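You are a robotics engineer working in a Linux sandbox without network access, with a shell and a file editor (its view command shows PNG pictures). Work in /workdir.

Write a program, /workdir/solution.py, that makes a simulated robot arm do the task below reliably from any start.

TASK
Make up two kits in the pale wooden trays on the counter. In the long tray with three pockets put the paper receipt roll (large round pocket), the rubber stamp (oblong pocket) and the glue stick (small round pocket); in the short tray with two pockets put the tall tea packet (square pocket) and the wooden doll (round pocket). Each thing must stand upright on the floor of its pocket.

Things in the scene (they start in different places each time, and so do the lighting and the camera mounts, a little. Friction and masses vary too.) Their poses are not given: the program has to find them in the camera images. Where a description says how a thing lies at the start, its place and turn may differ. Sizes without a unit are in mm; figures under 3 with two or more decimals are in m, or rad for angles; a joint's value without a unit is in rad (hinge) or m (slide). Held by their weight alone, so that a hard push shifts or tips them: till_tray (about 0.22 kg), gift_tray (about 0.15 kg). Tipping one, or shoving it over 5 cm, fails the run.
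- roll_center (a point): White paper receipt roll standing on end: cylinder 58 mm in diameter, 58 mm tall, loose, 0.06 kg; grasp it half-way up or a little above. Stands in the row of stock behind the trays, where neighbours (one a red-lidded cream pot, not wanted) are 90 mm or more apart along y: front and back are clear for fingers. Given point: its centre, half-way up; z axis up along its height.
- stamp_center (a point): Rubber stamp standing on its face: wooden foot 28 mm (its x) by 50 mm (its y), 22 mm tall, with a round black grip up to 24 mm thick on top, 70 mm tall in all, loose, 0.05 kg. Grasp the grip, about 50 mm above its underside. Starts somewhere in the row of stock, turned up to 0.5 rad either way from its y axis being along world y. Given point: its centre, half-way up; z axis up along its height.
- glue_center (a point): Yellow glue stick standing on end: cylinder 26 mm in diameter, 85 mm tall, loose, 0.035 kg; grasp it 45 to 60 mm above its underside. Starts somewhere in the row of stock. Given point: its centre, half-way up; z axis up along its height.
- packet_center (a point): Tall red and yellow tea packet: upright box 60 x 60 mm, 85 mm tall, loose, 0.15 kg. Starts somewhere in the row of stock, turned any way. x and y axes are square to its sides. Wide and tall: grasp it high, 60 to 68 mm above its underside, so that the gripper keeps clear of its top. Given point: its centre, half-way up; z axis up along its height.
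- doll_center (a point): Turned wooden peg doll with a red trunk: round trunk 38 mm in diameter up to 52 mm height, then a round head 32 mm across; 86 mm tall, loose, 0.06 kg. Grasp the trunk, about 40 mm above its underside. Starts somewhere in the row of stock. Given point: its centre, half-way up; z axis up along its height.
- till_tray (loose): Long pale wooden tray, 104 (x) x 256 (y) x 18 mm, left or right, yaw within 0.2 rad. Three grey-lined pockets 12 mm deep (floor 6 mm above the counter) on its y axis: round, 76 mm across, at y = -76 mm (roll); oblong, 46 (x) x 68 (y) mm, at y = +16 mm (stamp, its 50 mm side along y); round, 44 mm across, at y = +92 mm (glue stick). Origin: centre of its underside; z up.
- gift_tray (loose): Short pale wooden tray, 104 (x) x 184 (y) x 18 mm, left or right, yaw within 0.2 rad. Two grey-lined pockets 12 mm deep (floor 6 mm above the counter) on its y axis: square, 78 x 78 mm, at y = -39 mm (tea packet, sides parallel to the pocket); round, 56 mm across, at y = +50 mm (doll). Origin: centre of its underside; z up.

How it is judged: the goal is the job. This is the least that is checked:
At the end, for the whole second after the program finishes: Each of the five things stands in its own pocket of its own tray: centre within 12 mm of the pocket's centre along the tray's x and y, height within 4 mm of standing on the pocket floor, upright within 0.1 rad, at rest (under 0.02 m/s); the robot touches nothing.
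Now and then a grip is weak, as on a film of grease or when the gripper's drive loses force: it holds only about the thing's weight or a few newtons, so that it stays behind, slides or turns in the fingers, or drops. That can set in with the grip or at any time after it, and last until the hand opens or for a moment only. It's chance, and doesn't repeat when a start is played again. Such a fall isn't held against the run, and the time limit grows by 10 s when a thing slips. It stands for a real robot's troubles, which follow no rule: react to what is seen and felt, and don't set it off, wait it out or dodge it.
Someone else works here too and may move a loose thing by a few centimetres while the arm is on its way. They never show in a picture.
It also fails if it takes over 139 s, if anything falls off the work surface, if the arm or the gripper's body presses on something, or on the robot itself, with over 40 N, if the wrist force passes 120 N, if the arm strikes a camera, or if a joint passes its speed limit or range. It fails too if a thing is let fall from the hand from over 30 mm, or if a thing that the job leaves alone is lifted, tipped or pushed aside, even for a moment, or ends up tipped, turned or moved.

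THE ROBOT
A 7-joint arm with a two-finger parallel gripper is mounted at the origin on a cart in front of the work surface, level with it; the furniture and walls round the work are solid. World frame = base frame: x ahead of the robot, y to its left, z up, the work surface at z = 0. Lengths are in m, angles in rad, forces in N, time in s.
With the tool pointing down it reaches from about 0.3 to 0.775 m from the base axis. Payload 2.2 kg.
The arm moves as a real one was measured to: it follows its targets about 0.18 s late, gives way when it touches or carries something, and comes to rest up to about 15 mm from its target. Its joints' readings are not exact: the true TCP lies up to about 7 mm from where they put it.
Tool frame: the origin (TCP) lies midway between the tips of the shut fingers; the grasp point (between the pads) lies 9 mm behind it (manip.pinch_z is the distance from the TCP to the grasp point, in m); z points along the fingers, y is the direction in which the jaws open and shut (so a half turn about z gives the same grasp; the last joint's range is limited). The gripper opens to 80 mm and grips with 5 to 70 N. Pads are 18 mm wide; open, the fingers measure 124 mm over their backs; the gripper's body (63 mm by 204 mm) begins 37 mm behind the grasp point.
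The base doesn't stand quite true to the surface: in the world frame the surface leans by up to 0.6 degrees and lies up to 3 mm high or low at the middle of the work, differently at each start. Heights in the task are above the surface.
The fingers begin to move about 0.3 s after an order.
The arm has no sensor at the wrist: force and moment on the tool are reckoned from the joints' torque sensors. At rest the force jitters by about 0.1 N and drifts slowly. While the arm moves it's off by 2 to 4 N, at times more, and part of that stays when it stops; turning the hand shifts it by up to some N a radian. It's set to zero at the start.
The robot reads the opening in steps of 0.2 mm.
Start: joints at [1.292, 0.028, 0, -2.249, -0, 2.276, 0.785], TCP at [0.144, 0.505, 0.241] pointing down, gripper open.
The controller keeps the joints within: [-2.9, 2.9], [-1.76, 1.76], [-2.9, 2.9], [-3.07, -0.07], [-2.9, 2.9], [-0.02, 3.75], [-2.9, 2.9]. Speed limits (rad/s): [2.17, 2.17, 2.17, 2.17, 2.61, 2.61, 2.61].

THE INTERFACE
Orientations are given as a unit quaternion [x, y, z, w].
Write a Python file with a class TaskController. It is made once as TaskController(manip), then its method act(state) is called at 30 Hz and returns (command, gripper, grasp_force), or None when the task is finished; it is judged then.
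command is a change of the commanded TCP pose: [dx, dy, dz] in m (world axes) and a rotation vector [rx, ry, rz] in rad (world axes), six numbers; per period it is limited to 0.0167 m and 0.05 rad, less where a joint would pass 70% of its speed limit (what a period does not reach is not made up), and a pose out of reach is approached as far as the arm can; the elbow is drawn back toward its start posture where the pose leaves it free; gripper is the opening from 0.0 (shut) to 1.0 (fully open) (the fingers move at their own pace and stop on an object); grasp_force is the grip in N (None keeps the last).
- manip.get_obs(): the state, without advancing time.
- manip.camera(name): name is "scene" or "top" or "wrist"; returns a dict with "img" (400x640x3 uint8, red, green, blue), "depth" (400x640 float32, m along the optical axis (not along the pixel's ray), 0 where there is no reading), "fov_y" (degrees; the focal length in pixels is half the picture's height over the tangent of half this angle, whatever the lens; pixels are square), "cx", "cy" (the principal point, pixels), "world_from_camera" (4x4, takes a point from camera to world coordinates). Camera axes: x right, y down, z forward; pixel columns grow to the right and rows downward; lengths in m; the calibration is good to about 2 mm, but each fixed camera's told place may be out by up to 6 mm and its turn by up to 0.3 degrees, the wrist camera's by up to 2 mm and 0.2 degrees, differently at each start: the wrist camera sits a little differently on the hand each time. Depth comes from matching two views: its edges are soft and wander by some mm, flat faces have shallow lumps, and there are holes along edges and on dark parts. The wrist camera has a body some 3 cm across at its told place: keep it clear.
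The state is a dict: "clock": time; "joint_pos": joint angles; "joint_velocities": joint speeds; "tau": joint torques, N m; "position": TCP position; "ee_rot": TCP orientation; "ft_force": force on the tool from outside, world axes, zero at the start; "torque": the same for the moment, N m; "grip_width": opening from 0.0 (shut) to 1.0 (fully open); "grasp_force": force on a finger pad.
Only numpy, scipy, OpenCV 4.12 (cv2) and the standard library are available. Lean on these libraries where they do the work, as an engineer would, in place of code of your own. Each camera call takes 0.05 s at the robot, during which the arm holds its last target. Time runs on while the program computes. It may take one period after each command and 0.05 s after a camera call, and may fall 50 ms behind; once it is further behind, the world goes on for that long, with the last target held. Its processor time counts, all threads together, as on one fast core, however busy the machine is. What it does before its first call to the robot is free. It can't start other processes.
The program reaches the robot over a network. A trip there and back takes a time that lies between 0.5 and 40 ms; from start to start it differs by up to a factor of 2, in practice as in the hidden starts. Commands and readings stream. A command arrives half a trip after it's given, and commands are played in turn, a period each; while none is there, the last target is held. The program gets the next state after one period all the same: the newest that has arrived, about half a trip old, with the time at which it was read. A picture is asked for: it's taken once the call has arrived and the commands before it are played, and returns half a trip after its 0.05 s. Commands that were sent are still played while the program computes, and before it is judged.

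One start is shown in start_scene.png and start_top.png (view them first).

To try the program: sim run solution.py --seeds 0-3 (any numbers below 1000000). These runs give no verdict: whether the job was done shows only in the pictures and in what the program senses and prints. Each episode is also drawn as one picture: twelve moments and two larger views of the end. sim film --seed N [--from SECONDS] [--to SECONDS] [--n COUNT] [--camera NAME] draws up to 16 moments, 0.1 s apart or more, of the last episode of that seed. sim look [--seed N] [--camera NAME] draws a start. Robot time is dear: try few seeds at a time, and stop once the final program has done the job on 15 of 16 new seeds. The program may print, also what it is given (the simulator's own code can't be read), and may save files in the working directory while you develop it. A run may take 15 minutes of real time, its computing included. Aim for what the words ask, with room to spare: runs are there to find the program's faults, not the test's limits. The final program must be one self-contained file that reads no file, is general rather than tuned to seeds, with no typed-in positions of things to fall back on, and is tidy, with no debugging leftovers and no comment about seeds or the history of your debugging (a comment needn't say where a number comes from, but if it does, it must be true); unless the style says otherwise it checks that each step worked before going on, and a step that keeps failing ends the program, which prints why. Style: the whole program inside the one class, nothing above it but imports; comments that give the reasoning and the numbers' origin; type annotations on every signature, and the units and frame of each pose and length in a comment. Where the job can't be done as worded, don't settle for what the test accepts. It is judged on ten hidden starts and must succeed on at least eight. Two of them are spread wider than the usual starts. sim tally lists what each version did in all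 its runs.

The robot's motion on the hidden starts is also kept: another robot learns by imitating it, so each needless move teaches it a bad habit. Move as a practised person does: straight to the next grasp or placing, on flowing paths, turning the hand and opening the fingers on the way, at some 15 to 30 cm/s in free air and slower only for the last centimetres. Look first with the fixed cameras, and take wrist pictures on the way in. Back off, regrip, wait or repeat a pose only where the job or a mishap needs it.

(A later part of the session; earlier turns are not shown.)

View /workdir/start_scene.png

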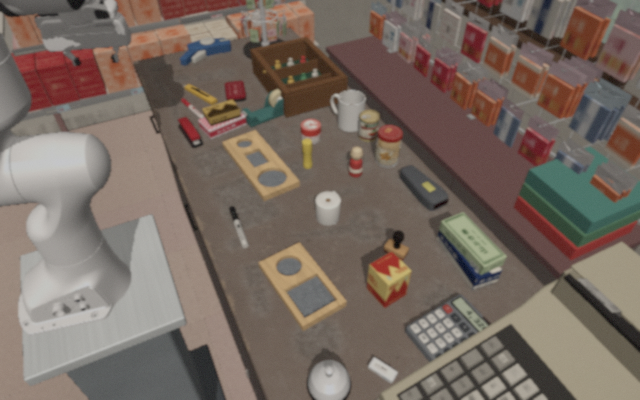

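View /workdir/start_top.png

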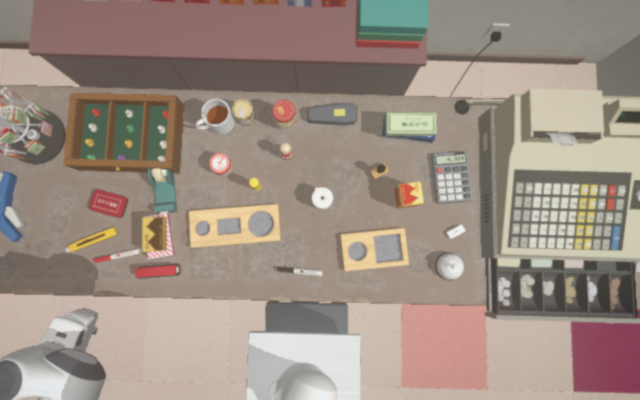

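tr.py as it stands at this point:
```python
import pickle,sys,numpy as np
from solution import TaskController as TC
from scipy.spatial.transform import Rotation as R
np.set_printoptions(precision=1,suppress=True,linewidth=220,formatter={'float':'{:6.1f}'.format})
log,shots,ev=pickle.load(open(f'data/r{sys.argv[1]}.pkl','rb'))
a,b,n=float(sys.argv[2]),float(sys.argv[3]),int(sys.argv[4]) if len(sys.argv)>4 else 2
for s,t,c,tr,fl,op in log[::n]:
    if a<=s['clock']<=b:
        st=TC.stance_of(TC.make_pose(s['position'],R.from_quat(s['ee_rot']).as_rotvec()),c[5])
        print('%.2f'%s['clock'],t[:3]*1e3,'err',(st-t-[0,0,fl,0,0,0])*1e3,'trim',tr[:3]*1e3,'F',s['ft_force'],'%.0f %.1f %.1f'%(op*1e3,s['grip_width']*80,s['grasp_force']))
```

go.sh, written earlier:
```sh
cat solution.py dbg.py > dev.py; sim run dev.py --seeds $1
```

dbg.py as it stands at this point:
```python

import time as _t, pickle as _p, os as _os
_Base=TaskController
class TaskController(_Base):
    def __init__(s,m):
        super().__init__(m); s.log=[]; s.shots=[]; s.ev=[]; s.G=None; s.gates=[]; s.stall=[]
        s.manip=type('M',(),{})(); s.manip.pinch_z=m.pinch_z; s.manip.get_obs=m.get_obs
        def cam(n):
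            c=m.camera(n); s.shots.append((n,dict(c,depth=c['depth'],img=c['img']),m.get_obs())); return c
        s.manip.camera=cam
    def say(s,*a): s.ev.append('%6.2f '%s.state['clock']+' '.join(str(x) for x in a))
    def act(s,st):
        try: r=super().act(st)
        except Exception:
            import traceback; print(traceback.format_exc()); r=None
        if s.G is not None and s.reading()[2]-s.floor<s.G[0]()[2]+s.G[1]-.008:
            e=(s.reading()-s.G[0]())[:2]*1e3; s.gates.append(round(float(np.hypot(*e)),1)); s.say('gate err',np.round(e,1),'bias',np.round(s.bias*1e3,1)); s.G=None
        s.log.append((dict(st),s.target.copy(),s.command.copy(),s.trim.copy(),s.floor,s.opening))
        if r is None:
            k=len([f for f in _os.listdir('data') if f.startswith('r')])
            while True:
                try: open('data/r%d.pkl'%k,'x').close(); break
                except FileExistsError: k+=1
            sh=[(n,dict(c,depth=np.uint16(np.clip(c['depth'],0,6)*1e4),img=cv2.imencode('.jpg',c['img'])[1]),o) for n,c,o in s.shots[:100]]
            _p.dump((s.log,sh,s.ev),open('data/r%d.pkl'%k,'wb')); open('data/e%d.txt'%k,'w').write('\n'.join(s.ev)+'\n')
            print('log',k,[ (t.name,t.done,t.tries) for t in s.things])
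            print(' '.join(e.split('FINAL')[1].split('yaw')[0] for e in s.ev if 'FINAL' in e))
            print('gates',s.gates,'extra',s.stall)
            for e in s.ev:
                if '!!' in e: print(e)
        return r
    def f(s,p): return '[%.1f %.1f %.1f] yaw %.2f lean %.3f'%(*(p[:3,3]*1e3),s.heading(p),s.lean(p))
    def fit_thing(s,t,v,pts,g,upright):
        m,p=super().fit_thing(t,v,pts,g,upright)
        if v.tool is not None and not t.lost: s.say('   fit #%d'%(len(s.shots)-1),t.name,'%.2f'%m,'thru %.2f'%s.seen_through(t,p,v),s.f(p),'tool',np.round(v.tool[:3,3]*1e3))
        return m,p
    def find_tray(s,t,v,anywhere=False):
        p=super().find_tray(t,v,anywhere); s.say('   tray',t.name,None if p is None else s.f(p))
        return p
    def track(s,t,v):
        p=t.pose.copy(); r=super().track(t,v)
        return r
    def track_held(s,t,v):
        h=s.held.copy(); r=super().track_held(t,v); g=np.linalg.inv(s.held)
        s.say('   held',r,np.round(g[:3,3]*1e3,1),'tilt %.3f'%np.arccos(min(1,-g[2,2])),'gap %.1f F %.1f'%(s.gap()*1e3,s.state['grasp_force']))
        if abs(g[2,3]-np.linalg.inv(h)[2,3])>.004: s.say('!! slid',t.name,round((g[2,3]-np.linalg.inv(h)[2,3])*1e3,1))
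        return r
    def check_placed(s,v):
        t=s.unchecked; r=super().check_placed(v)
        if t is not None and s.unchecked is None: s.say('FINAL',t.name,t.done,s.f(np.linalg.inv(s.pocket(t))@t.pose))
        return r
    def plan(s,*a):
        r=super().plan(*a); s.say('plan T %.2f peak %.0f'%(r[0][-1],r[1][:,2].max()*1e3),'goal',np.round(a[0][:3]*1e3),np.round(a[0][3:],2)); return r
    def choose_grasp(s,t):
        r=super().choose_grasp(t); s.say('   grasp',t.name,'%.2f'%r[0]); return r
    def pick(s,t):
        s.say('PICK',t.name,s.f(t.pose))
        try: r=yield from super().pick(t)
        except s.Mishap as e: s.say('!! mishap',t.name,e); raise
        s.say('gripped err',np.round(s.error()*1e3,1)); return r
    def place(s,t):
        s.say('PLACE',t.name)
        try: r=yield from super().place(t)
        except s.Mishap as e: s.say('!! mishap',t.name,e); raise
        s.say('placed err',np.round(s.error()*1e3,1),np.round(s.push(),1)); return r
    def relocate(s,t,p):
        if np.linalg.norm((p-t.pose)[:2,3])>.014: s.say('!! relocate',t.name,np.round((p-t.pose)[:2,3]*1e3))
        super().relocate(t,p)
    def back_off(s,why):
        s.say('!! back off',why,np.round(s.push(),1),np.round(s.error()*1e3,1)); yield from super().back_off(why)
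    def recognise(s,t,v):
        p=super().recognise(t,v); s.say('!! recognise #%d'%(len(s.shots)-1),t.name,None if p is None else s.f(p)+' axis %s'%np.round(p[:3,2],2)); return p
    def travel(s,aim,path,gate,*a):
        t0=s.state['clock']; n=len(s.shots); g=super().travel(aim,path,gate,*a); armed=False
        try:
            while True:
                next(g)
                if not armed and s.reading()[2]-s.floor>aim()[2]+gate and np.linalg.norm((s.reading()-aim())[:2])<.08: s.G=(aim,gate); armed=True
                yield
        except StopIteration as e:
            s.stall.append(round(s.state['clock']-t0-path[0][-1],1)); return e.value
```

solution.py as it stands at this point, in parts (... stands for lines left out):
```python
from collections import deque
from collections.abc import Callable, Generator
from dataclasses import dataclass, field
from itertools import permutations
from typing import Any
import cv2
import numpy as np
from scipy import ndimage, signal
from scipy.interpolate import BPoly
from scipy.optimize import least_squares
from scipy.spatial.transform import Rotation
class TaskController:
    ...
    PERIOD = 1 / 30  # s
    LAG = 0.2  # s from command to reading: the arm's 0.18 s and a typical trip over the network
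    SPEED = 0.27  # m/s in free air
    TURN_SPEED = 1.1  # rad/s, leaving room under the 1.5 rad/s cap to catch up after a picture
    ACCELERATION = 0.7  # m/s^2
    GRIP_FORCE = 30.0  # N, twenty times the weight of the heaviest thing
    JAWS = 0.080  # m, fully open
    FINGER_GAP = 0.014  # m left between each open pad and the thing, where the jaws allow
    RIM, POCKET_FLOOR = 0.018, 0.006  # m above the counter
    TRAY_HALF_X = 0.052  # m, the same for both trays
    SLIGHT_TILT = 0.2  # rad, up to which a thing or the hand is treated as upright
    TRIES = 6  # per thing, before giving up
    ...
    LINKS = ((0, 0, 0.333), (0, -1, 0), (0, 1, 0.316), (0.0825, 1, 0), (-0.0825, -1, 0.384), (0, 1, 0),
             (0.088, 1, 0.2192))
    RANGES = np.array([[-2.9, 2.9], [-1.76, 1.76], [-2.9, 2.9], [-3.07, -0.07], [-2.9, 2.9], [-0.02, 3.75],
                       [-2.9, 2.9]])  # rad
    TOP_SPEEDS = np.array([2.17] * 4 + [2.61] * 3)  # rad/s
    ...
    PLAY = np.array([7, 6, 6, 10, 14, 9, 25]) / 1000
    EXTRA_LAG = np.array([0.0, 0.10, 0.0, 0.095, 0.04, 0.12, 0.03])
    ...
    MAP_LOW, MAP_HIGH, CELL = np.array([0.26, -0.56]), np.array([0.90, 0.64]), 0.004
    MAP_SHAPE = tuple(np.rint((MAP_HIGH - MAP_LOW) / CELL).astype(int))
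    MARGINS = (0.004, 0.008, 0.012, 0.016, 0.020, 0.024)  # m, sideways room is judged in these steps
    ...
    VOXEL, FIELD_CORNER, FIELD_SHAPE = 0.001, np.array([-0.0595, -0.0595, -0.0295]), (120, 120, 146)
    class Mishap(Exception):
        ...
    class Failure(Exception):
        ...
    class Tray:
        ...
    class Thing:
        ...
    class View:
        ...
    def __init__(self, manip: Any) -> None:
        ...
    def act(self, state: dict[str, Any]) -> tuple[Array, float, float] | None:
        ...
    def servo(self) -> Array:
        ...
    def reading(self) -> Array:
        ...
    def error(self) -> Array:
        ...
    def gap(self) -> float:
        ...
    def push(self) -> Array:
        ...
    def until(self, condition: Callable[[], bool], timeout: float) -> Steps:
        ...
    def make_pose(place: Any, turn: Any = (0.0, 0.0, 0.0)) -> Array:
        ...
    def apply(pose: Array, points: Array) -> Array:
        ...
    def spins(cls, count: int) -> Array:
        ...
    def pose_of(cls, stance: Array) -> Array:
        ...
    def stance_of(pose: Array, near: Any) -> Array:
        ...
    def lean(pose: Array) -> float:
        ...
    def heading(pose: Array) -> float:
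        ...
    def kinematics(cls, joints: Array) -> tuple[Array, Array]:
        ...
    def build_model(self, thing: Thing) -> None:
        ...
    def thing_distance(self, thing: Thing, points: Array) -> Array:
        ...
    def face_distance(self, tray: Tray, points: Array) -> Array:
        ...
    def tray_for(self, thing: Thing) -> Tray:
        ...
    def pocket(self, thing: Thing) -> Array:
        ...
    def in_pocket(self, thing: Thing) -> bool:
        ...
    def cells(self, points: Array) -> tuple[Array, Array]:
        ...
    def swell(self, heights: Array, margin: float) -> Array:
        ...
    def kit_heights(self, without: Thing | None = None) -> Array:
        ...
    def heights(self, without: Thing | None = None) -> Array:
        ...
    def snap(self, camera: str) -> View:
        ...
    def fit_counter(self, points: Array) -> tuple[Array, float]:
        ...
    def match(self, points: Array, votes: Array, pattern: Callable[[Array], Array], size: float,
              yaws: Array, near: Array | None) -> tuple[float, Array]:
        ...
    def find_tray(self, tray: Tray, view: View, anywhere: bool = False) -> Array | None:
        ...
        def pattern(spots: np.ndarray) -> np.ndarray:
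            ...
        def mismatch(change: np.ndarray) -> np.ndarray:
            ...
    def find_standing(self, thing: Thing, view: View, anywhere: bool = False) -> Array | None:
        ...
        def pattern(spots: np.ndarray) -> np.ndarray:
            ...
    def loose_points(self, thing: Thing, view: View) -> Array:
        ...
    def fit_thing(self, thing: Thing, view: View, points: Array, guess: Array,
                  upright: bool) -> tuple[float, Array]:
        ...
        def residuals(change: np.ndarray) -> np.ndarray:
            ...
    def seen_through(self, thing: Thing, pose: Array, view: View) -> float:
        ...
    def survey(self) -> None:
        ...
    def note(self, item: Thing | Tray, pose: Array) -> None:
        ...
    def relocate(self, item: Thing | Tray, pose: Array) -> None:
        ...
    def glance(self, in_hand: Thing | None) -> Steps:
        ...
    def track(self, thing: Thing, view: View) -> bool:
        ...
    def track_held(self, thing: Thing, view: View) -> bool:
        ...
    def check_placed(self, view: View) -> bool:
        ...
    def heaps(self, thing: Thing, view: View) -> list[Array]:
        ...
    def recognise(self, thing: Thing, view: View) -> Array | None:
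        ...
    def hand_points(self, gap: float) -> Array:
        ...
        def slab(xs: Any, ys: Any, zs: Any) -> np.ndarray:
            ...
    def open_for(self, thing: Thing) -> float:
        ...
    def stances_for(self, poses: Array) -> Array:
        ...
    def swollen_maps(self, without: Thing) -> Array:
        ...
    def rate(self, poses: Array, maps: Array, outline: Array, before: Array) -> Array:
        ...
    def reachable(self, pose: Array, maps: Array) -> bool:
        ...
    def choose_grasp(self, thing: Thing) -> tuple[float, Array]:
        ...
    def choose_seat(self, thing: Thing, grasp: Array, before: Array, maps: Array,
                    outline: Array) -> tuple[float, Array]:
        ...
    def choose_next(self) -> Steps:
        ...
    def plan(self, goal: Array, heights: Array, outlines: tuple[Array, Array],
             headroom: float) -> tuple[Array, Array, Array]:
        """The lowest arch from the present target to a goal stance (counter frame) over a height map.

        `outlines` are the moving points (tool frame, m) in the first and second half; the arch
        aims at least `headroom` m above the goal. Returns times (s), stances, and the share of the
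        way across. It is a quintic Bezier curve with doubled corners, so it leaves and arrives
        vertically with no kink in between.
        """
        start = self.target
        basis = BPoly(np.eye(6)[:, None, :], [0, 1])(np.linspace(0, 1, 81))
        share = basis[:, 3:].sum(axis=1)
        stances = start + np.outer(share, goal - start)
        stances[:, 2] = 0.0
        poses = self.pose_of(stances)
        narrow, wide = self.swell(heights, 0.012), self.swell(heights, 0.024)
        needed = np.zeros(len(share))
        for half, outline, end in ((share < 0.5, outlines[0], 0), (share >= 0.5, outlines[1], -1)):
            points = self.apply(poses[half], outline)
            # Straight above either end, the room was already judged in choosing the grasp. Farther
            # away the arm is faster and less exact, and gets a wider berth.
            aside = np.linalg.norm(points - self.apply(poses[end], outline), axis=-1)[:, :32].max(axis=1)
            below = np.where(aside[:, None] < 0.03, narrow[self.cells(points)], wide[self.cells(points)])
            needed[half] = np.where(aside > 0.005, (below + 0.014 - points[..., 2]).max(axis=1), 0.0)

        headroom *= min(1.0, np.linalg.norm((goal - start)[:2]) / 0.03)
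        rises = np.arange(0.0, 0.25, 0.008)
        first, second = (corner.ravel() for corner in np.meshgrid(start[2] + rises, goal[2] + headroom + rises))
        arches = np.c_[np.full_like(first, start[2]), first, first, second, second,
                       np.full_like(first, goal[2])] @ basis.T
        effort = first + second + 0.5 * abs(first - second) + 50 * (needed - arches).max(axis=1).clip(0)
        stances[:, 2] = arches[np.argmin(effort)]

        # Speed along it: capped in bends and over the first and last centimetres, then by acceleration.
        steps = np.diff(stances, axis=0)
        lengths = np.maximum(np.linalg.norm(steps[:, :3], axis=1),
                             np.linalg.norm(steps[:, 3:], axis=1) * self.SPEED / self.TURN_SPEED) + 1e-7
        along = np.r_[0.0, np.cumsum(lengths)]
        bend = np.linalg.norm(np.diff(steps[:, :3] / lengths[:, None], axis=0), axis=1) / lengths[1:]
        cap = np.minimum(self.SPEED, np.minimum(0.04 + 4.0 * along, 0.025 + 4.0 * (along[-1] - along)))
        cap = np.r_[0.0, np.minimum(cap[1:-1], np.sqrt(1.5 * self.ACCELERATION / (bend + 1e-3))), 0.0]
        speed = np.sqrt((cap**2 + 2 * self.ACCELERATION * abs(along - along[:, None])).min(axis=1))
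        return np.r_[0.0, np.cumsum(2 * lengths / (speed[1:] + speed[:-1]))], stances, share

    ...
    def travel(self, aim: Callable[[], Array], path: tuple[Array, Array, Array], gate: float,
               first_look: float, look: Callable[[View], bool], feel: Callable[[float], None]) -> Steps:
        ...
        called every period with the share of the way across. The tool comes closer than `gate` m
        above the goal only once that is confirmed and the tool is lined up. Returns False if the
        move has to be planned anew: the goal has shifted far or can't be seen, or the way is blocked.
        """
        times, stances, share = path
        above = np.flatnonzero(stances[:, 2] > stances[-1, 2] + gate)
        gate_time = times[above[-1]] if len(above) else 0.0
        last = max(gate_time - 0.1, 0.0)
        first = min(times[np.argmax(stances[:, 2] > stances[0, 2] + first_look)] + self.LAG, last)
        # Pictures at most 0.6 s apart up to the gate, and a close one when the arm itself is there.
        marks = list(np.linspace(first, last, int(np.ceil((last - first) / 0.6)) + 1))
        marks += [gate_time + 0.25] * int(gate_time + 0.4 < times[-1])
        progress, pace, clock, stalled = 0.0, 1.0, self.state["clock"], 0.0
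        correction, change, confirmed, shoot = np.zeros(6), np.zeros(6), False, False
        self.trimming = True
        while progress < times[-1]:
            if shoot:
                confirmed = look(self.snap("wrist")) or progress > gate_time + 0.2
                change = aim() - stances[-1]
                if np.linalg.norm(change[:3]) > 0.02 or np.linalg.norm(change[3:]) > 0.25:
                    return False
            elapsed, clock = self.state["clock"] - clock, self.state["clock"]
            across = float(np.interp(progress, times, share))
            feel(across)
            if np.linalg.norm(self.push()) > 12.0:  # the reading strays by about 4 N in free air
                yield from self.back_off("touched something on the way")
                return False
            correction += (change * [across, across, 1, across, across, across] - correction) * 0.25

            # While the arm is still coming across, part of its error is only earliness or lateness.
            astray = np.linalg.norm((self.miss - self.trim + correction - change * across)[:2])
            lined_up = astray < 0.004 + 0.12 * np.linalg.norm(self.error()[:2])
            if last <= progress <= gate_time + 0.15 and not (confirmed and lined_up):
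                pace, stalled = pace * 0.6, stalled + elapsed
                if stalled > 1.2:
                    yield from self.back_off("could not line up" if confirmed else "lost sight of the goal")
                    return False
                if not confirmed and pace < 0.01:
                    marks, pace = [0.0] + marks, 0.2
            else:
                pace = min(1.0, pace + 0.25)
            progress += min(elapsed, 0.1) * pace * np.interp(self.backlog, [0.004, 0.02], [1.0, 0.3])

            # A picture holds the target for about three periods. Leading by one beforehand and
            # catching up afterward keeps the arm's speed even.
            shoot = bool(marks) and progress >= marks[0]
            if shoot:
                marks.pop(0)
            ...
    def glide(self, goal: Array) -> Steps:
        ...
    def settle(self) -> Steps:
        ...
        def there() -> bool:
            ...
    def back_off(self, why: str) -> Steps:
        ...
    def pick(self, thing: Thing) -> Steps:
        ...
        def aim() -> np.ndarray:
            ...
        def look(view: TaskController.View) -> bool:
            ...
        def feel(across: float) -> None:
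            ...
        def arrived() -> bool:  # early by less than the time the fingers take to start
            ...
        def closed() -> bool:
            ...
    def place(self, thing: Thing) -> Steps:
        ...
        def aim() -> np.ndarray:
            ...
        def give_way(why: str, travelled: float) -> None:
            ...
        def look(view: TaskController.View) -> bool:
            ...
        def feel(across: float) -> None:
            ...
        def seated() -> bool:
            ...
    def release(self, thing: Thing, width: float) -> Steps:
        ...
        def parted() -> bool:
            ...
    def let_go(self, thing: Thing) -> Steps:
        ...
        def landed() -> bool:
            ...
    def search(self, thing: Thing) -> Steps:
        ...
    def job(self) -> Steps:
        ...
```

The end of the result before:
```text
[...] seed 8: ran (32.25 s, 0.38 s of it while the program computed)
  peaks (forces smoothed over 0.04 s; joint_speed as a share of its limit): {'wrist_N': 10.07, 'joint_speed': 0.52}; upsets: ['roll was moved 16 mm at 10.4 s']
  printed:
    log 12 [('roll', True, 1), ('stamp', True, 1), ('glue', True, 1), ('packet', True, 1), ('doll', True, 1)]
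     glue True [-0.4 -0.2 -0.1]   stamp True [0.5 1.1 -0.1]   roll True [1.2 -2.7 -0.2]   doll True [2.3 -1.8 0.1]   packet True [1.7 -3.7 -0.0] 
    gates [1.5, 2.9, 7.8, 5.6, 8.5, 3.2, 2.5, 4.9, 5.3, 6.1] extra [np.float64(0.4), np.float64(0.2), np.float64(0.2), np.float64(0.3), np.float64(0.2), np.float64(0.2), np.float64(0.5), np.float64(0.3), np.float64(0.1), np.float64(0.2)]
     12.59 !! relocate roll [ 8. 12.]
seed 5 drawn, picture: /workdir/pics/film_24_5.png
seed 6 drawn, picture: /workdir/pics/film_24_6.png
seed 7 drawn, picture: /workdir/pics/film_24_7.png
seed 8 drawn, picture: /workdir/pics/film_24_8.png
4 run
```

```bash
cd /workdir; grep -h "gate err" data/e11.txt data/e9.txt; awk '$1>12 && $1<15.2' data/e11.txt; python3 tr.py 11 13.6 15 1;  awk '$1>31 && $1<36.5' data/e11.txt; python3 tr.py 11 32.4 34.5 2
```

```text
  3.20 gate err [ 0.3 -3.8] bias [ 0.1 -0.2 -0.1 -0.4 -0.4 -0.3]
  6.91 gate err [0.3 2.9] bias [-0.2 -0.4  0.1 -1.4 -2.2 -4.2]
  9.25 gate err [-4.4  3. ] bias [-0.1 -0.1  0.6 -2.2 -2.9 -4.8]
 11.67 gate err [-1.4 -5.1] bias [-0.2  0.3  1.1 -1.6 -3.2 -8.3]
 14.47 gate err [-6.1 10.5] bias [-0.2  0.5  1.3  0.3 -1.9 -9.3]
 17.62 gate err [-1.9  1.6] bias [ 1.7  0.4  1.7 -2.9 -6.6 -7.4]
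 21.75 gate err [-8.4 -1.2] bias [ 0.8  0.7  1.2 -4.8 -8.  -4.6]
 25.39 gate err [-8.8 -5. ] bias [ 0.3  0.2  1.3 -7.  -9.7 -5.7]
 28.99 gate err [-2.4 -3.5] bias [ -0.6  -0.4   1.8 -12.6 -11.3  -7. ]
 31.38 gate err [-10.4   2.3] bias [ -0.8  -0.2   1.9 -12.5 -11.3  -8.9]
 37.68 gate err [-3.9 -2.1] bias [ -1.   -0.    1.7 -11.8 -13.7  -6.6]
  3.33 gate err [-3.3 -4.8] bias [ 0.1 -0.3 -0.  -0.9 -0.5 -0.4]
  7.88 gate err [-3.1  2.1] bias [-0.6 -0.5 -0.7 -1.  -1.6 -3.2]
 10.38 gate err [-7.6  4. ] bias [-0.4  0.1 -0.2 -1.2 -1.7 -4. ]
 13.47 gate err [-2.1 -0.1] bias [-0.7  0.6  0.3 -0.1 -5.9 -7.4]
 16.02 gate err [-2.7  1.9] bias [-0.5  1.1  0.5  0.4 -5.8 -4.3]
 18.44 gate err [-0.4  3.5] bias [ -0.5   1.4   0.9   4.3 -10.   -4.4]
 21.15 gate err [-9.9 -6.8] bias [-0.8  1.4  1.2  5.6 -9.6 -4.3]
 24.85 gate err [-2.3  4.9] bias [ -1.4  -0.3   0.8   3.7 -11.9  -7. ]
 28.12 gate err [0.6 3.3] bias [ -1.8  -0.4   0.6   5.  -12.   -6.7]
 30.78 gate err [2.6 1.8] bias [ -1.6  -0.6   0.8   5.  -16.3  -9.7]
 12.06    fit #19 roll 0.05 thru 0.00 [452.0 -224.5 12.6] yaw -0.04 lean 0.013 tool [ 453. -225.   44.]
 12.06    held True [ 0.9  0.3 31. ] tilt 0.003 gap 56.7 F 30.0
 12.06    tray long tray [454.0 -149.2 0.0] yaw -0.03 lean 0.000
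 12.16 placed err [ 1.8  2.1  1.9  8.1  4.1 -2.2] [-0.6 -1.2 -1.3]
 12.26    tray long tray [454.5 -147.4 0.0] yaw -0.04 lean 0.000
 12.29    tray short tray [365.0 234.9 0.0] yaw 0.20 lean 0.000
 12.36    grasp glue 0.07
 12.39    grasp packet 1.53
 12.43    grasp doll 8.57
 12.66 PICK packet [681.1 -161.8 0.0] yaw -0.71 lean 0.000
 12.66    grasp packet 1.53
 12.66 plan T 2.08 peak 127 goal [ 681. -162.   54.] [-0.   -0.    0.86]
 13.46    fit #21 roll 0.11 thru 0.00 [453.7 -223.9 5.8] yaw -0.03 lean 0.004 tool [ 466. -227.   89.]
 13.46 FINAL roll True [2.1 1.4 -0.2] yaw 0.00 lean 0.004
 13.46    fit #21 packet inf thru 0.00 [681.1 -161.8 0.0] yaw -0.71 lean 0.000 tool [ 466. -227.   89.]
 13.85    fit #22 packet 0.01 thru 0.00 [677.7 -165.7 -0.1] yaw -0.65 lean 0.000 tool [ 546. -199.  133.]
 14.28    fit #23 packet 0.03 thru 0.00 [677.2 -166.8 -0.0] yaw -0.65 lean 0.003 tool [ 640. -170.  122.]
 14.47 gate err [-6.1 10.5] bias [-0.2  0.5  1.3  0.3 -1.9 -9.3]
 14.87    fit #24 packet 0.02 thru 0.00 [678.5 -167.5 3.7] yaw -0.68 lean 0.120 tool [ 680. -165.   83.]
 15.13 !! back off the fingers were stopped short [3.1 1.6 7.5] [  1.8   1.1  24.6 -67.  -93.4  25.3]
13.62 [ 555.5 -196.5  123.1] err [ -48.5  -19.8    1.1    6.2   -8.4   41.5] trim [   0.3    0.3    0.9] F [  -1.5   -2.2    1.2] 80 80.0 0.0
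13.66 [ 564.1 -194.1  124.2] err [ -51.1  -19.2    2.5    6.7   -8.2   42.9] trim [   0.3    0.3    0.9] F [  -3.0   -1.1    2.2] 80 80.0 0.0
13.69 [ 572.8 -191.7  125.1] err [ -52.9  -18.4    3.8    7.0   -7.9   44.3] trim [   0.2    0.3    0.9] F [  -1.1   -1.7   -0.3] 80 80.0 0.0
13.72 [ 590.1 -187.0  126.3] err [ -62.7  -19.9    4.3    7.5   -7.8   51.1] trim [   0.2    0.3    1.0] F [   1.2   -1.0   -0.1] 80 80.0 0.0
13.76 [ 605.3 -183.2  126.7] err [ -70.0  -20.4    5.2    7.9   -7.7   47.7] trim [   0.2    0.3    1.8] F [  -2.1   -1.0    2.3] 80 80.0 0.0
13.88 [ 611.4 -181.9  126.6] err [ -43.9   -9.4    7.6    9.1   -6.9   25.5] trim [   0.1    0.3    2.6] F [  -1.0   -0.4    0.9] 80 80.0 0.0
13.92 [ 619.4 -180.0  126.3] err [ -43.6   -8.4    7.9    9.5   -6.5   20.0] trim [   0.1    0.3    3.3] F [   0.2   -1.3   -1.1] 80 80.0 0.0
13.95 [ 627.7 -178.0  125.6] err [ -44.8   -7.9    8.0    9.8   -5.9   16.9] trim [   0.1    0.3    3.7] F [   0.8   -0.7    2.2] 80 80.0 0.0
13.98 [ 636.0 -175.9  124.4] err [ -47.0   -7.8    8.3   10.1   -5.0   15.0] trim [   0.1    0.3    3.8] F [   0.2    0.3    0.9] 80 80.0 0.0
14.02 [ 644.3 -173.8  122.6] err [ -49.5   -8.1    9.0   10.3   -3.8   13.6] trim [   0.1    0.3    3.7] F [   0.5   -1.4    0.7] 80 80.0 0.0
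14.05 [ 651.8 -171.9  120.1] err [ -50.9   -8.4   10.4   10.4   -2.7   13.0] trim [   0.0    0.3    3.5] F [  -1.6   -0.7    0.0] 80 80.0 0.0
14.08 [ 658.3 -170.3  117.0] err [ -50.6   -8.5   12.5   10.5   -1.9   12.7] trim [   0.0    0.3    3.3] F [  -2.0   -0.9   -0.7] 80 80.0 0.0
14.12 [ 663.7 -168.9  113.3] err [ -48.7   -8.2   15.1   10.4   -1.6   12.4] trim [   0.0    0.3    3.1] F [   0.2   -1.6    1.6] 80 80.0 0.0
14.15 [ 671.5 -166.9  103.9] err [ -48.8   -8.4   23.1   10.4   -1.8   14.2] trim [   0.0    0.3    2.9] F [  -0.4   -1.4    1.3] 80 80.0 0.0
14.18 [ 675.7 -166.1   91.9] err [ -45.3   -7.1   33.1    9.7   -2.6   14.1] trim [  -0.0    0.3    2.7] F [   0.2   -0.6   -0.1] 80 80.0 0.0
14.31 [ 676.6 -166.1   86.5] err [ -21.0    1.8   25.6    8.1   -6.5   11.4] trim [  -0.0    0.3    2.6] F [   0.2    0.5    3.0] 80 80.0 0.0
14.34 [ 676.8 -166.3   83.6] err [ -16.3    4.2   23.3    7.5   -6.4    9.8] trim [  -0.1    0.4    2.5] F [   2.6    1.1   -0.1] 80 80.0 0.0
14.38 [ 676.8 -166.5   81.9] err [ -12.6    6.4   19.5    7.2   -5.0    8.6] trim [  -0.2    0.7    2.3] F [   2.3   -0.4    1.2] 80 80.0 0.0
14.41 [ 676.8 -166.6   81.0] err [  -9.8    8.2   14.9    7.1   -2.6    7.6] trim [  -0.4    1.3    2.2] F [   0.0    0.8    3.3] 80 80.0 0.0
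14.44 [ 676.8 -166.7   80.5] err [  -7.5    9.5   10.1    7.0   -1.0    7.0] trim [  -0.7    2.0    2.1] F [  -0.2    0.2    0.7] 80 80.0 0.0
14.47 [ 676.7 -166.8   80.1] err [  -5.6   10.4    5.3    6.7   -0.7    7.3] trim [  -1.0    2.7    2.1] F [   1.0   -2.2    0.9] 80 80.0 0.0
14.51 [ 676.7 -166.9   79.9] err [  -1.9    9.3    4.1    1.6   -9.3    7.8] trim [  -1.1    3.3    2.0] F [   2.1   -2.2    2.7] 80 80.0 0.5
14.54 [ 676.7 -166.9   79.8] err [   0.5    8.2    4.1   -0.9  -14.0    8.1] trim [  -1.1    3.6    1.9] F [  -0.7   -2.2    4.9] 80 80.0 2.4
14.57 [ 676.8 -166.9   78.6] err [   1.7    7.4    5.2   -1.7  -15.7    7.6] trim [  -1.0    3.9    1.8] F [  -1.6   -1.2    4.0] 80 80.0 1.4
14.61 [ 676.9 -166.9   76.6] err [   2.2    6.6    7.2   -2.1  -16.8    6.6] trim [  -0.8    4.1    1.8] F [  -2.2   -0.0    4.4] 80 80.0 1.0
14.64 [ 677.0 -166.9   73.7] err [   2.5    5.8   10.0   -2.3  -17.5    5.6] trim [  -0.7    4.3    1.8] F [  -0.3    0.3    3.6] 80 80.0 0.9
14.68 [ 677.1 -166.9   70.5] err [   2.6    5.1   13.2   -2.4  -18.0    4.6] trim [  -0.5    4.5    1.8] F [   0.8   -0.7    2.8] 80 80.0 0.8
14.71 [ 677.2 -166.9   67.8] err [   2.5    4.3   15.9   -2.5  -18.2    3.4] trim [  -0.4    4.7    1.8] F [   0.6   -0.8    3.3] 80 80.0 1.0
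14.74 [ 677.2 -166.9   63.2] err [   2.5    3.5   20.3   -2.6  -18.3    2.3] trim [  -0.3    4.8    1.7] F [   0.3   -0.4    5.7] 80 80.0 1.7
14.78 [ 678.8 -168.0   60.3] err [   1.0    4.0   23.0  -21.0  -41.5    9.3] trim [   0.1    4.9    1.7] F [   1.4   -0.2    6.1] 80 80.0 2.2
14.90 [ 680.0 -168.9   60.2] err [   2.3    2.6   22.1  -36.5  -65.2   13.1] trim [   0.5    4.9    1.7] F [   1.6    1.6   11.4] 80 80.0 4.6
14.93 [ 680.9 -169.6   59.9] err [   2.4    2.7   22.1  -47.7  -80.9   17.3] trim [   1.0    4.8    1.7] F [   2.4    0.3   10.1] 80 80.0 4.7
14.97 [ 681.6 -170.1   59.4] err [   2.5    2.5   22.3  -56.4  -92.9   20.4] trim [   1.5    4.7    1.8] F [   2.0    0.8   10.3] 80 80.0 4.7
15.00 [ 682.1 -170.5   58.9] err [   2.6    2.3   22.5  -62.4 -100.9   22.3] trim [   1.9    4.6    2.0] F [   2.8   -0.6    9.9] 80 80.0 5.0
 31.18    fit #51 doll 0.06 thru 0.00 [628.7 -86.9 0.2] yaw -0.00 lean 0.016 tool [575. -77. 131.]
 31.38 gate err [-10.4   2.3] bias [ -0.8  -0.2   1.9 -12.5 -11.3  -8.9]
 31.57    fit #52 doll 0.05 thru 0.00 [628.1 -86.2 0.1] yaw 0.00 lean 0.018 tool [625. -85.  66.]
 32.76    fit #53 doll 0.02 thru 0.00 [627.4 -86.2 0.2] yaw 0.00 lean 0.028 tool [628. -85.  41.]
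 32.76    held True [ 0.7 -0.1 40.7] tilt 0.009 gap 30.1 F 29.9
 32.76 gripped err [-0.   0.4 -1.6 -1.5 -3.7  0.4]
 32.76 PLACE doll
 32.76 plan T 2.86 peak 153 goal [355. 289.  47.] [0.01 0.   1.77]
 32.86 !! mishap doll the grip has gone weak
 32.95    fit #54 doll 0.03 thru 0.00 [627.5 -86.2 0.2] yaw 0.00 lean 0.029 tool [628. -85.  41.]
 32.95    held True [ 0.8 -0.1 40.8] tilt 0.009 gap 31.3 F 2.3
 33.75 PICK doll [628.2 -86.4 0.2] yaw 0.00 lean 0.029
 33.75    grasp doll 0.20
 33.75 plan T 0.16 peak 44 goal [628. -85.  42.] [-0.03 -0.    1.57]
 33.88    fit #56 doll 0.03 thru 0.00 [628.1 -86.4 0.2] yaw 0.00 lean 0.029 tool [629. -85.  42.]
 34.88    fit #57 doll 0.02 thru 0.00 [628.4 -86.8 0.2] yaw 0.00 lean 0.029 tool [629. -85.  42.]
 34.88    held True [ 0.7  0.7 42.1] tilt 0.001 gap 29.6 F 29.9
 34.88 gripped err [ 0.9  0.1 -0.   1.6 -2.  11.9]
 34.88 PLACE doll
 34.88 plan T 2.88 peak 155 goal [355. 289.  48.] [0.   0.   1.78]
 35.43    fit #58 doll 0.03 thru 0.00 [625.4 -85.0 11.4] yaw -0.00 lean 0.030 tool [626. -83.  54.]
 35.43    held True [ 0.7  0.7 42.1] tilt 0.003 gap 29.6 F 29.9
 35.43    tray short tray None
 35.92    fit #59 doll 0.01 thru 0.00 [574.7 -1.1 53.9] yaw 0.04 lean 0.019 tool [575.   0.  96.]
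 35.92    held True [ 0.7  0.7 42.2] tilt 0.003 gap 29.6 F 29.9
 35.92    tray short tray None
 36.42    fit #60 doll 0.01 thru 0.00 [500.4 96.0 83.7] yaw 0.09 lean 0.013 tool [501.  97. 126.]
 36.42    held True [ 0.7  0.7 42.2] tilt 0.001 gap 29.6 F 29.9
 36.42    tray short tray None
32.40 [ 628.1  -85.5   42.3] err [   0.9   -0.5    0.7   -1.6   -7.3   -1.6] trim [  -1.4   -1.1    3.5] F [  -4.1    0.7    2.0] 0 54.3 0.0
32.47 [ 628.1  -85.5   42.3] err [   0.6   -0.2   -0.1   -1.6   -6.0   -1.1] trim [  -1.4   -1.1    3.4] F [  -3.8    1.1    1.6] 0 48.0 0.0
32.53 [ 628.1  -85.5   42.3] err [   0.2    0.0   -0.8   -1.5   -4.8   -0.6] trim [  -1.4   -1.1    3.3] F [  -3.0    1.3    1.8] 0 41.2 0.0
32.60 [ 628.1  -85.5   42.3] err [   0.0    0.2   -1.4   -1.4   -4.0   -0.1] trim [  -1.4   -1.1    3.1] F [  -3.9    1.1    1.4] 0 34.7 0.0
32.67 [ 628.1  -85.5   42.3] err [  -0.0    0.3   -1.5   -1.4   -3.7    0.2] trim [  -1.4   -1.0    2.8] F [  -3.4    0.7    1.3] 0 30.1 29.9
32.83 [ 628.0  -85.5   43.9] err [  -0.0    0.3   -3.0   -1.6   -3.7    0.5] trim [  -1.4   -1.0    2.6] F [  -3.7    1.6    4.2] 0 30.3 16.9
32.98 [ 628.0  -85.5   43.9] err [   0.2    0.3   -2.8   -1.7   -4.2    0.7] trim [  -1.4   -1.0    2.6] F [  -3.3    1.5    0.9] 66 31.3 2.3
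33.05 [ 628.0  -85.5   43.9] err [   0.5    0.3   -2.2   -1.9   -5.1    0.7] trim [  -1.4   -1.0    2.6] F [  -3.5    0.8    0.4] 66 31.3 2.3
33.12 [ 628.0  -85.5   43.9] err [   0.7    0.3   -1.7   -2.0   -5.9    0.7] trim [  -1.4   -1.0    2.6] F [  -2.9    0.8    0.8] 66 31.0 2.3
33.18 [ 628.0  -85.5   43.9] err [   0.7    0.2   -1.7   -2.1   -6.0    0.8] trim [  -1.4   -1.0    2.6] F [  -3.3    1.1    0.1] 66 31.0 2.3
33.25 [ 628.0  -85.5   43.9] err [   0.7    0.2   -1.7   -2.2   -5.9    1.0] trim [  -1.4   -1.0    2.6] F [  -3.5    0.9    0.4] 66 31.0 2.3
33.32 [ 628.0  -85.5   43.9] err [   0.8    0.2   -1.6   -2.2   -5.9    1.1] trim [  -1.4   -1.0    2.6] F [  -3.3    0.9    0.3] 66 31.8 0.0
33.38 [ 628.0  -85.5   43.9] err [   0.7    0.2   -1.7   -2.3   -5.9    1.2] trim [  -1.4   -1.0    2.6] F [  -3.0    0.7    0.4] 66 36.6 0.0
33.45 [ 628.0  -85.5   43.9] err [   0.7    0.2   -1.6   -2.4   -5.9    1.3] trim [  -1.4   -1.0    2.6] F [  -3.0    0.6    0.6] 66 42.7 0.0
33.52 [ 628.0  -85.5   43.9] err [   0.7    0.2   -1.7   -2.5   -5.9    1.5] trim [  -1.4   -1.0    2.6] F [  -2.8    0.7    0.7] 66 49.2 0.0
33.58 [ 628.0  -85.5   43.9] err [   0.7    0.2   -1.6   -2.5   -5.9    1.6] trim [  -1.4   -1.0    2.6] F [  -2.8    0.5    0.8] 66 55.8 0.0
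33.65 [ 628.0  -85.5   43.9] err [   0.7    0.2   -1.6   -2.1   -5.7    1.6] trim [  -1.3   -1.0    2.4] F [  -3.0    0.5    0.8] 66 62.3 0.0
33.92 [ 628.0  -85.2   42.9] err [   0.8   -0.1   -0.6    8.0   -2.7    2.0] trim [  -1.2   -0.9    2.1] F [  -3.2    0.7    1.5] 66 66.0 0.0
33.98 [ 628.0  -85.2   42.3] err [   0.8   -0.1   -0.1    8.1   -2.7    2.4] trim [  -1.1   -0.9    1.9] F [  -3.1    1.0    1.7] 66 66.0 0.0
34.05 [ 628.0  -85.2   42.3] err [   0.8   -0.1   -0.1    6.8   -2.6    4.6] trim [  -1.0   -0.9    1.7] F [  -2.7    0.6    1.8] 0 66.0 0.0
34.12 [ 628.0  -85.2   42.3] err [   0.9    0.2   -0.1    4.9   -2.4    8.3] trim [  -0.9   -0.9    1.7] F [  -1.5   -0.3    1.3] 0 66.0 0.0
34.18 [ 628.0  -85.2   42.3] err [   1.0    0.9   -0.1    3.9   -2.3   10.9] trim [  -0.7   -0.7    1.6] F [  -1.2   -0.1    0.5] 0 66.0 0.0
34.25 [ 628.0  -85.2   42.3] err [   1.0    1.4   -0.1    3.5   -2.2   12.5] trim [  -0.6   -0.5    1.6] F [  -0.6    0.2   -0.0] 0 66.0 0.0
34.32 [ 628.0  -85.2   42.3] err [   1.1    1.7   -0.1    3.3   -2.2   13.3] trim [  -0.5   -0.3    1.6] F [  -0.1    0.4    0.0] 0 66.0 0.0
34.38 [ 628.0  -85.2   42.3] err [   1.1    1.7   -0.1    3.2   -2.2   13.5] trim [  -0.3   -0.0    1.6] F [  -0.1    0.5    0.2] 0 65.2 0.0
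34.45 [ 628.0  -85.2   42.3] err [   1.1    1.7   -0.1    3.1   -2.2   13.6] trim [  -0.2    0.2    1.6] F [  -0.1    0.8    0.3] 0 60.6 0.0
```

```bash
cd /workdir; python3 - <<'E'
s=open('solution.py').read()
def rep(a,b):
    global s
    assert s.count(a)==1,(s.count(a),a)
    s=s.replace(a,b)
def span(a,b,new):
    global s
    i=s.index(a); j=s.index(b,i) if b else len(s)
    s=s[:i]+new+s[j:]
span("            # While the arm is still coming across","            progress += min",'''            # The arm swings wide by up to 12 mm as it stops coming across. So the path eases up toward
            # the gate, and goes on through as fast as the arm itself lines up.
            astray = np.linalg.norm((self.error() + correction - change * across)[:2])
            limit = gate_time + confirmed * np.interp(astray, [0.003, 0.009], [0.4, 0.0])
            through = progress > gate_time + 0.2
            pace = min(pace + 0.2, 1.0 if through else float(np.clip((limit - progress) / 0.22, 0.0, 1.0)))
            if progress >= last and not through:
                stalled += elapsed
                if stalled > 2.0:
                    yield from self.back_off("could not line up" if confirmed else "lost sight of the goal")
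                    return False
                if not confirmed and clock > shot + 0.3 and not shoot:
                    marks.insert(0, 0.0)
''')
rep('''                change = aim() - stances[-1]
''','''                change, shot = aim() - stances[-1], self.state["clock"]
''')
rep("        correction, change, confirmed, shoot = np.zeros(6), np.zeros(6), False, False","        correction, change, confirmed, shoot, shot = np.zeros(6), np.zeros(6), False, False, clock")
rep("last = max(gate_time - 0.1, 0.0)","last = max(gate_time - 0.12, 0.0)")
rep("marks += [gate_time + 0.25] * int(gate_time + 0.4 < times[-1])","marks += [gate_time + 0.22] * int(gate_time + 0.4 < times[-1])")
rep("np.sqrt(1.5 * self.ACCELERATION / (bend","np.sqrt(self.ACCELERATION / (bend")
open('solution.py','w').write(s)
d=open('dbg.py').read()
d=d.replace("s.stall.append(round(s.state['clock']-t0-path[0][-1],1))","s.stall.append(round(float(s.state['clock']-t0-path[0][-1]),1))")
open('dbg.py','w').write(d)
E
sh go.sh 6; sh go.sh 9-11
```

```text
seed 6: ran (37.51 s, 0.45 s of it while the program computed)
  peaks (forces smoothed over 0.04 s; joint_speed as a share of its limit): {'wrist_N': 6.71, 'joint_speed': 0.48}
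  printed:
    log 13 [('roll', True, 1), ('stamp', True, 1), ('glue', True, 1), ('packet', True, 1), ('doll', True, 1)]
     stamp True [1.6 0.5 0.0]   roll True [0.9 1.9 -0.2]   packet True [2.8 -2.8 -0.0]   glue True [0.8 0.7 -0.1]   doll True [4.0 -2.2 -0.0] 
    gates [0.7, 2.3, 0.9, 1.2, 2.5, 2.7, 4.8, 4.5, 6.2, 5.4] extra [0.4, 0.3, 0.5, 0.3, 0.6, 0.5, 0.7, 0.4, 0.5, 0.3]
seed 6 drawn, picture: /workdir/pics/film_25_6.png
1 run
seed 9: ran (36.18 s, 0.42 s of it while the program computed)
  peaks (forces smoothed over 0.04 s; joint_speed as a share of its limit): {'wrist_N': 3.51, 'joint_speed': 0.57}; upsets: ['roll was moved 22 mm at 2.7 s']
  printed:
    log 16 [('roll', True, 1), ('stamp', True, 1), ('glue', True, 1), ('packet', True, 1), ('doll', True, 1)]
     roll True [1.4 0.3 -0.0]   stamp True [2.2 -0.7 0.1]   glue True [-0.5 -1.1 0.2]   packet True [3.5 -1.3 0.2]   doll True [1.4 1.4 0.4] 
    gates [0.8, 3.3, 1.2, 2.6, 1.7, 4.5, 3.0, 2.7, 4.4, 3.7] extra [-0.5, 0.3, 0.3, 0.5, 0.2, 0.5, 0.5, 0.4, 0.2, 0.4, 0.2]
      3.17 !! relocate roll [-20. -13.]
seed 10: ran (35.43 s, 0.48 s of it while the program computed)
  peaks (forces smoothed over 0.04 s; joint_speed as a share of its limit): {'wrist_N': 7.92, 'joint_speed': 0.46}
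  printed:
    log 14 [('roll', True, 1), ('stamp', True, 1), ('glue', True, 1), ('packet', True, 1), ('doll', True, 1)]
     stamp True [1.9 1.8 0.1]   glue True [-0.8 0.2 0.2]   roll True [1.2 -2.0 -0.0]   packet True [2.8 -2.0 0.2]   doll True [4.7 -5.2 0.4] 
    gates [3.4, 3.2, 5.7, 2.2, 1.4, 3.7, 0.7, 5.1, 6.1, 1.0] extra [0.3, 0.3, 0.6, 0.3, 0.5, 0.4, 0.5, 0.2, 0.7, 0.3]
seed 11: ran (37.12 s, 0.44 s of it while the program computed)
  peaks (forces smoothed over 0.04 s; joint_speed as a share of its limit): {'wrist_N': 9.51, 'joint_speed': 0.48}
  printed:
    log 15 [('roll', True, 1), ('stamp', True, 1), ('glue', True, 1), ('packet', True, 1), ('doll', True, 1)]
     glue True [1.0 1.3 -0.1]   stamp True [-1.2 -1.6 0.0]   roll True [1.3 1.0 -0.2]   packet True [3.8 -3.9 -0.0]   doll True [3.4 -1.2 0.1] 
    gates [7.2, 1.8, 0.4, 1.9, 2.4, 0.7, 4.9, 2.3, 8.5, 1.5] extra [0.7, 0.3, 0.3, 0.3, 0.7, 0.4, 0.7, 0.3, 0.9, 0.2]
      2.65 !! relocate glue [16. -0.]
seed 9 drawn, picture: /workdir/pics/film_28_9.png
seed 10 drawn, picture: /workdir/pics/film_28_10.png
seed 11 drawn, picture: /workdir/pics/film_28_11.png
3 run
```

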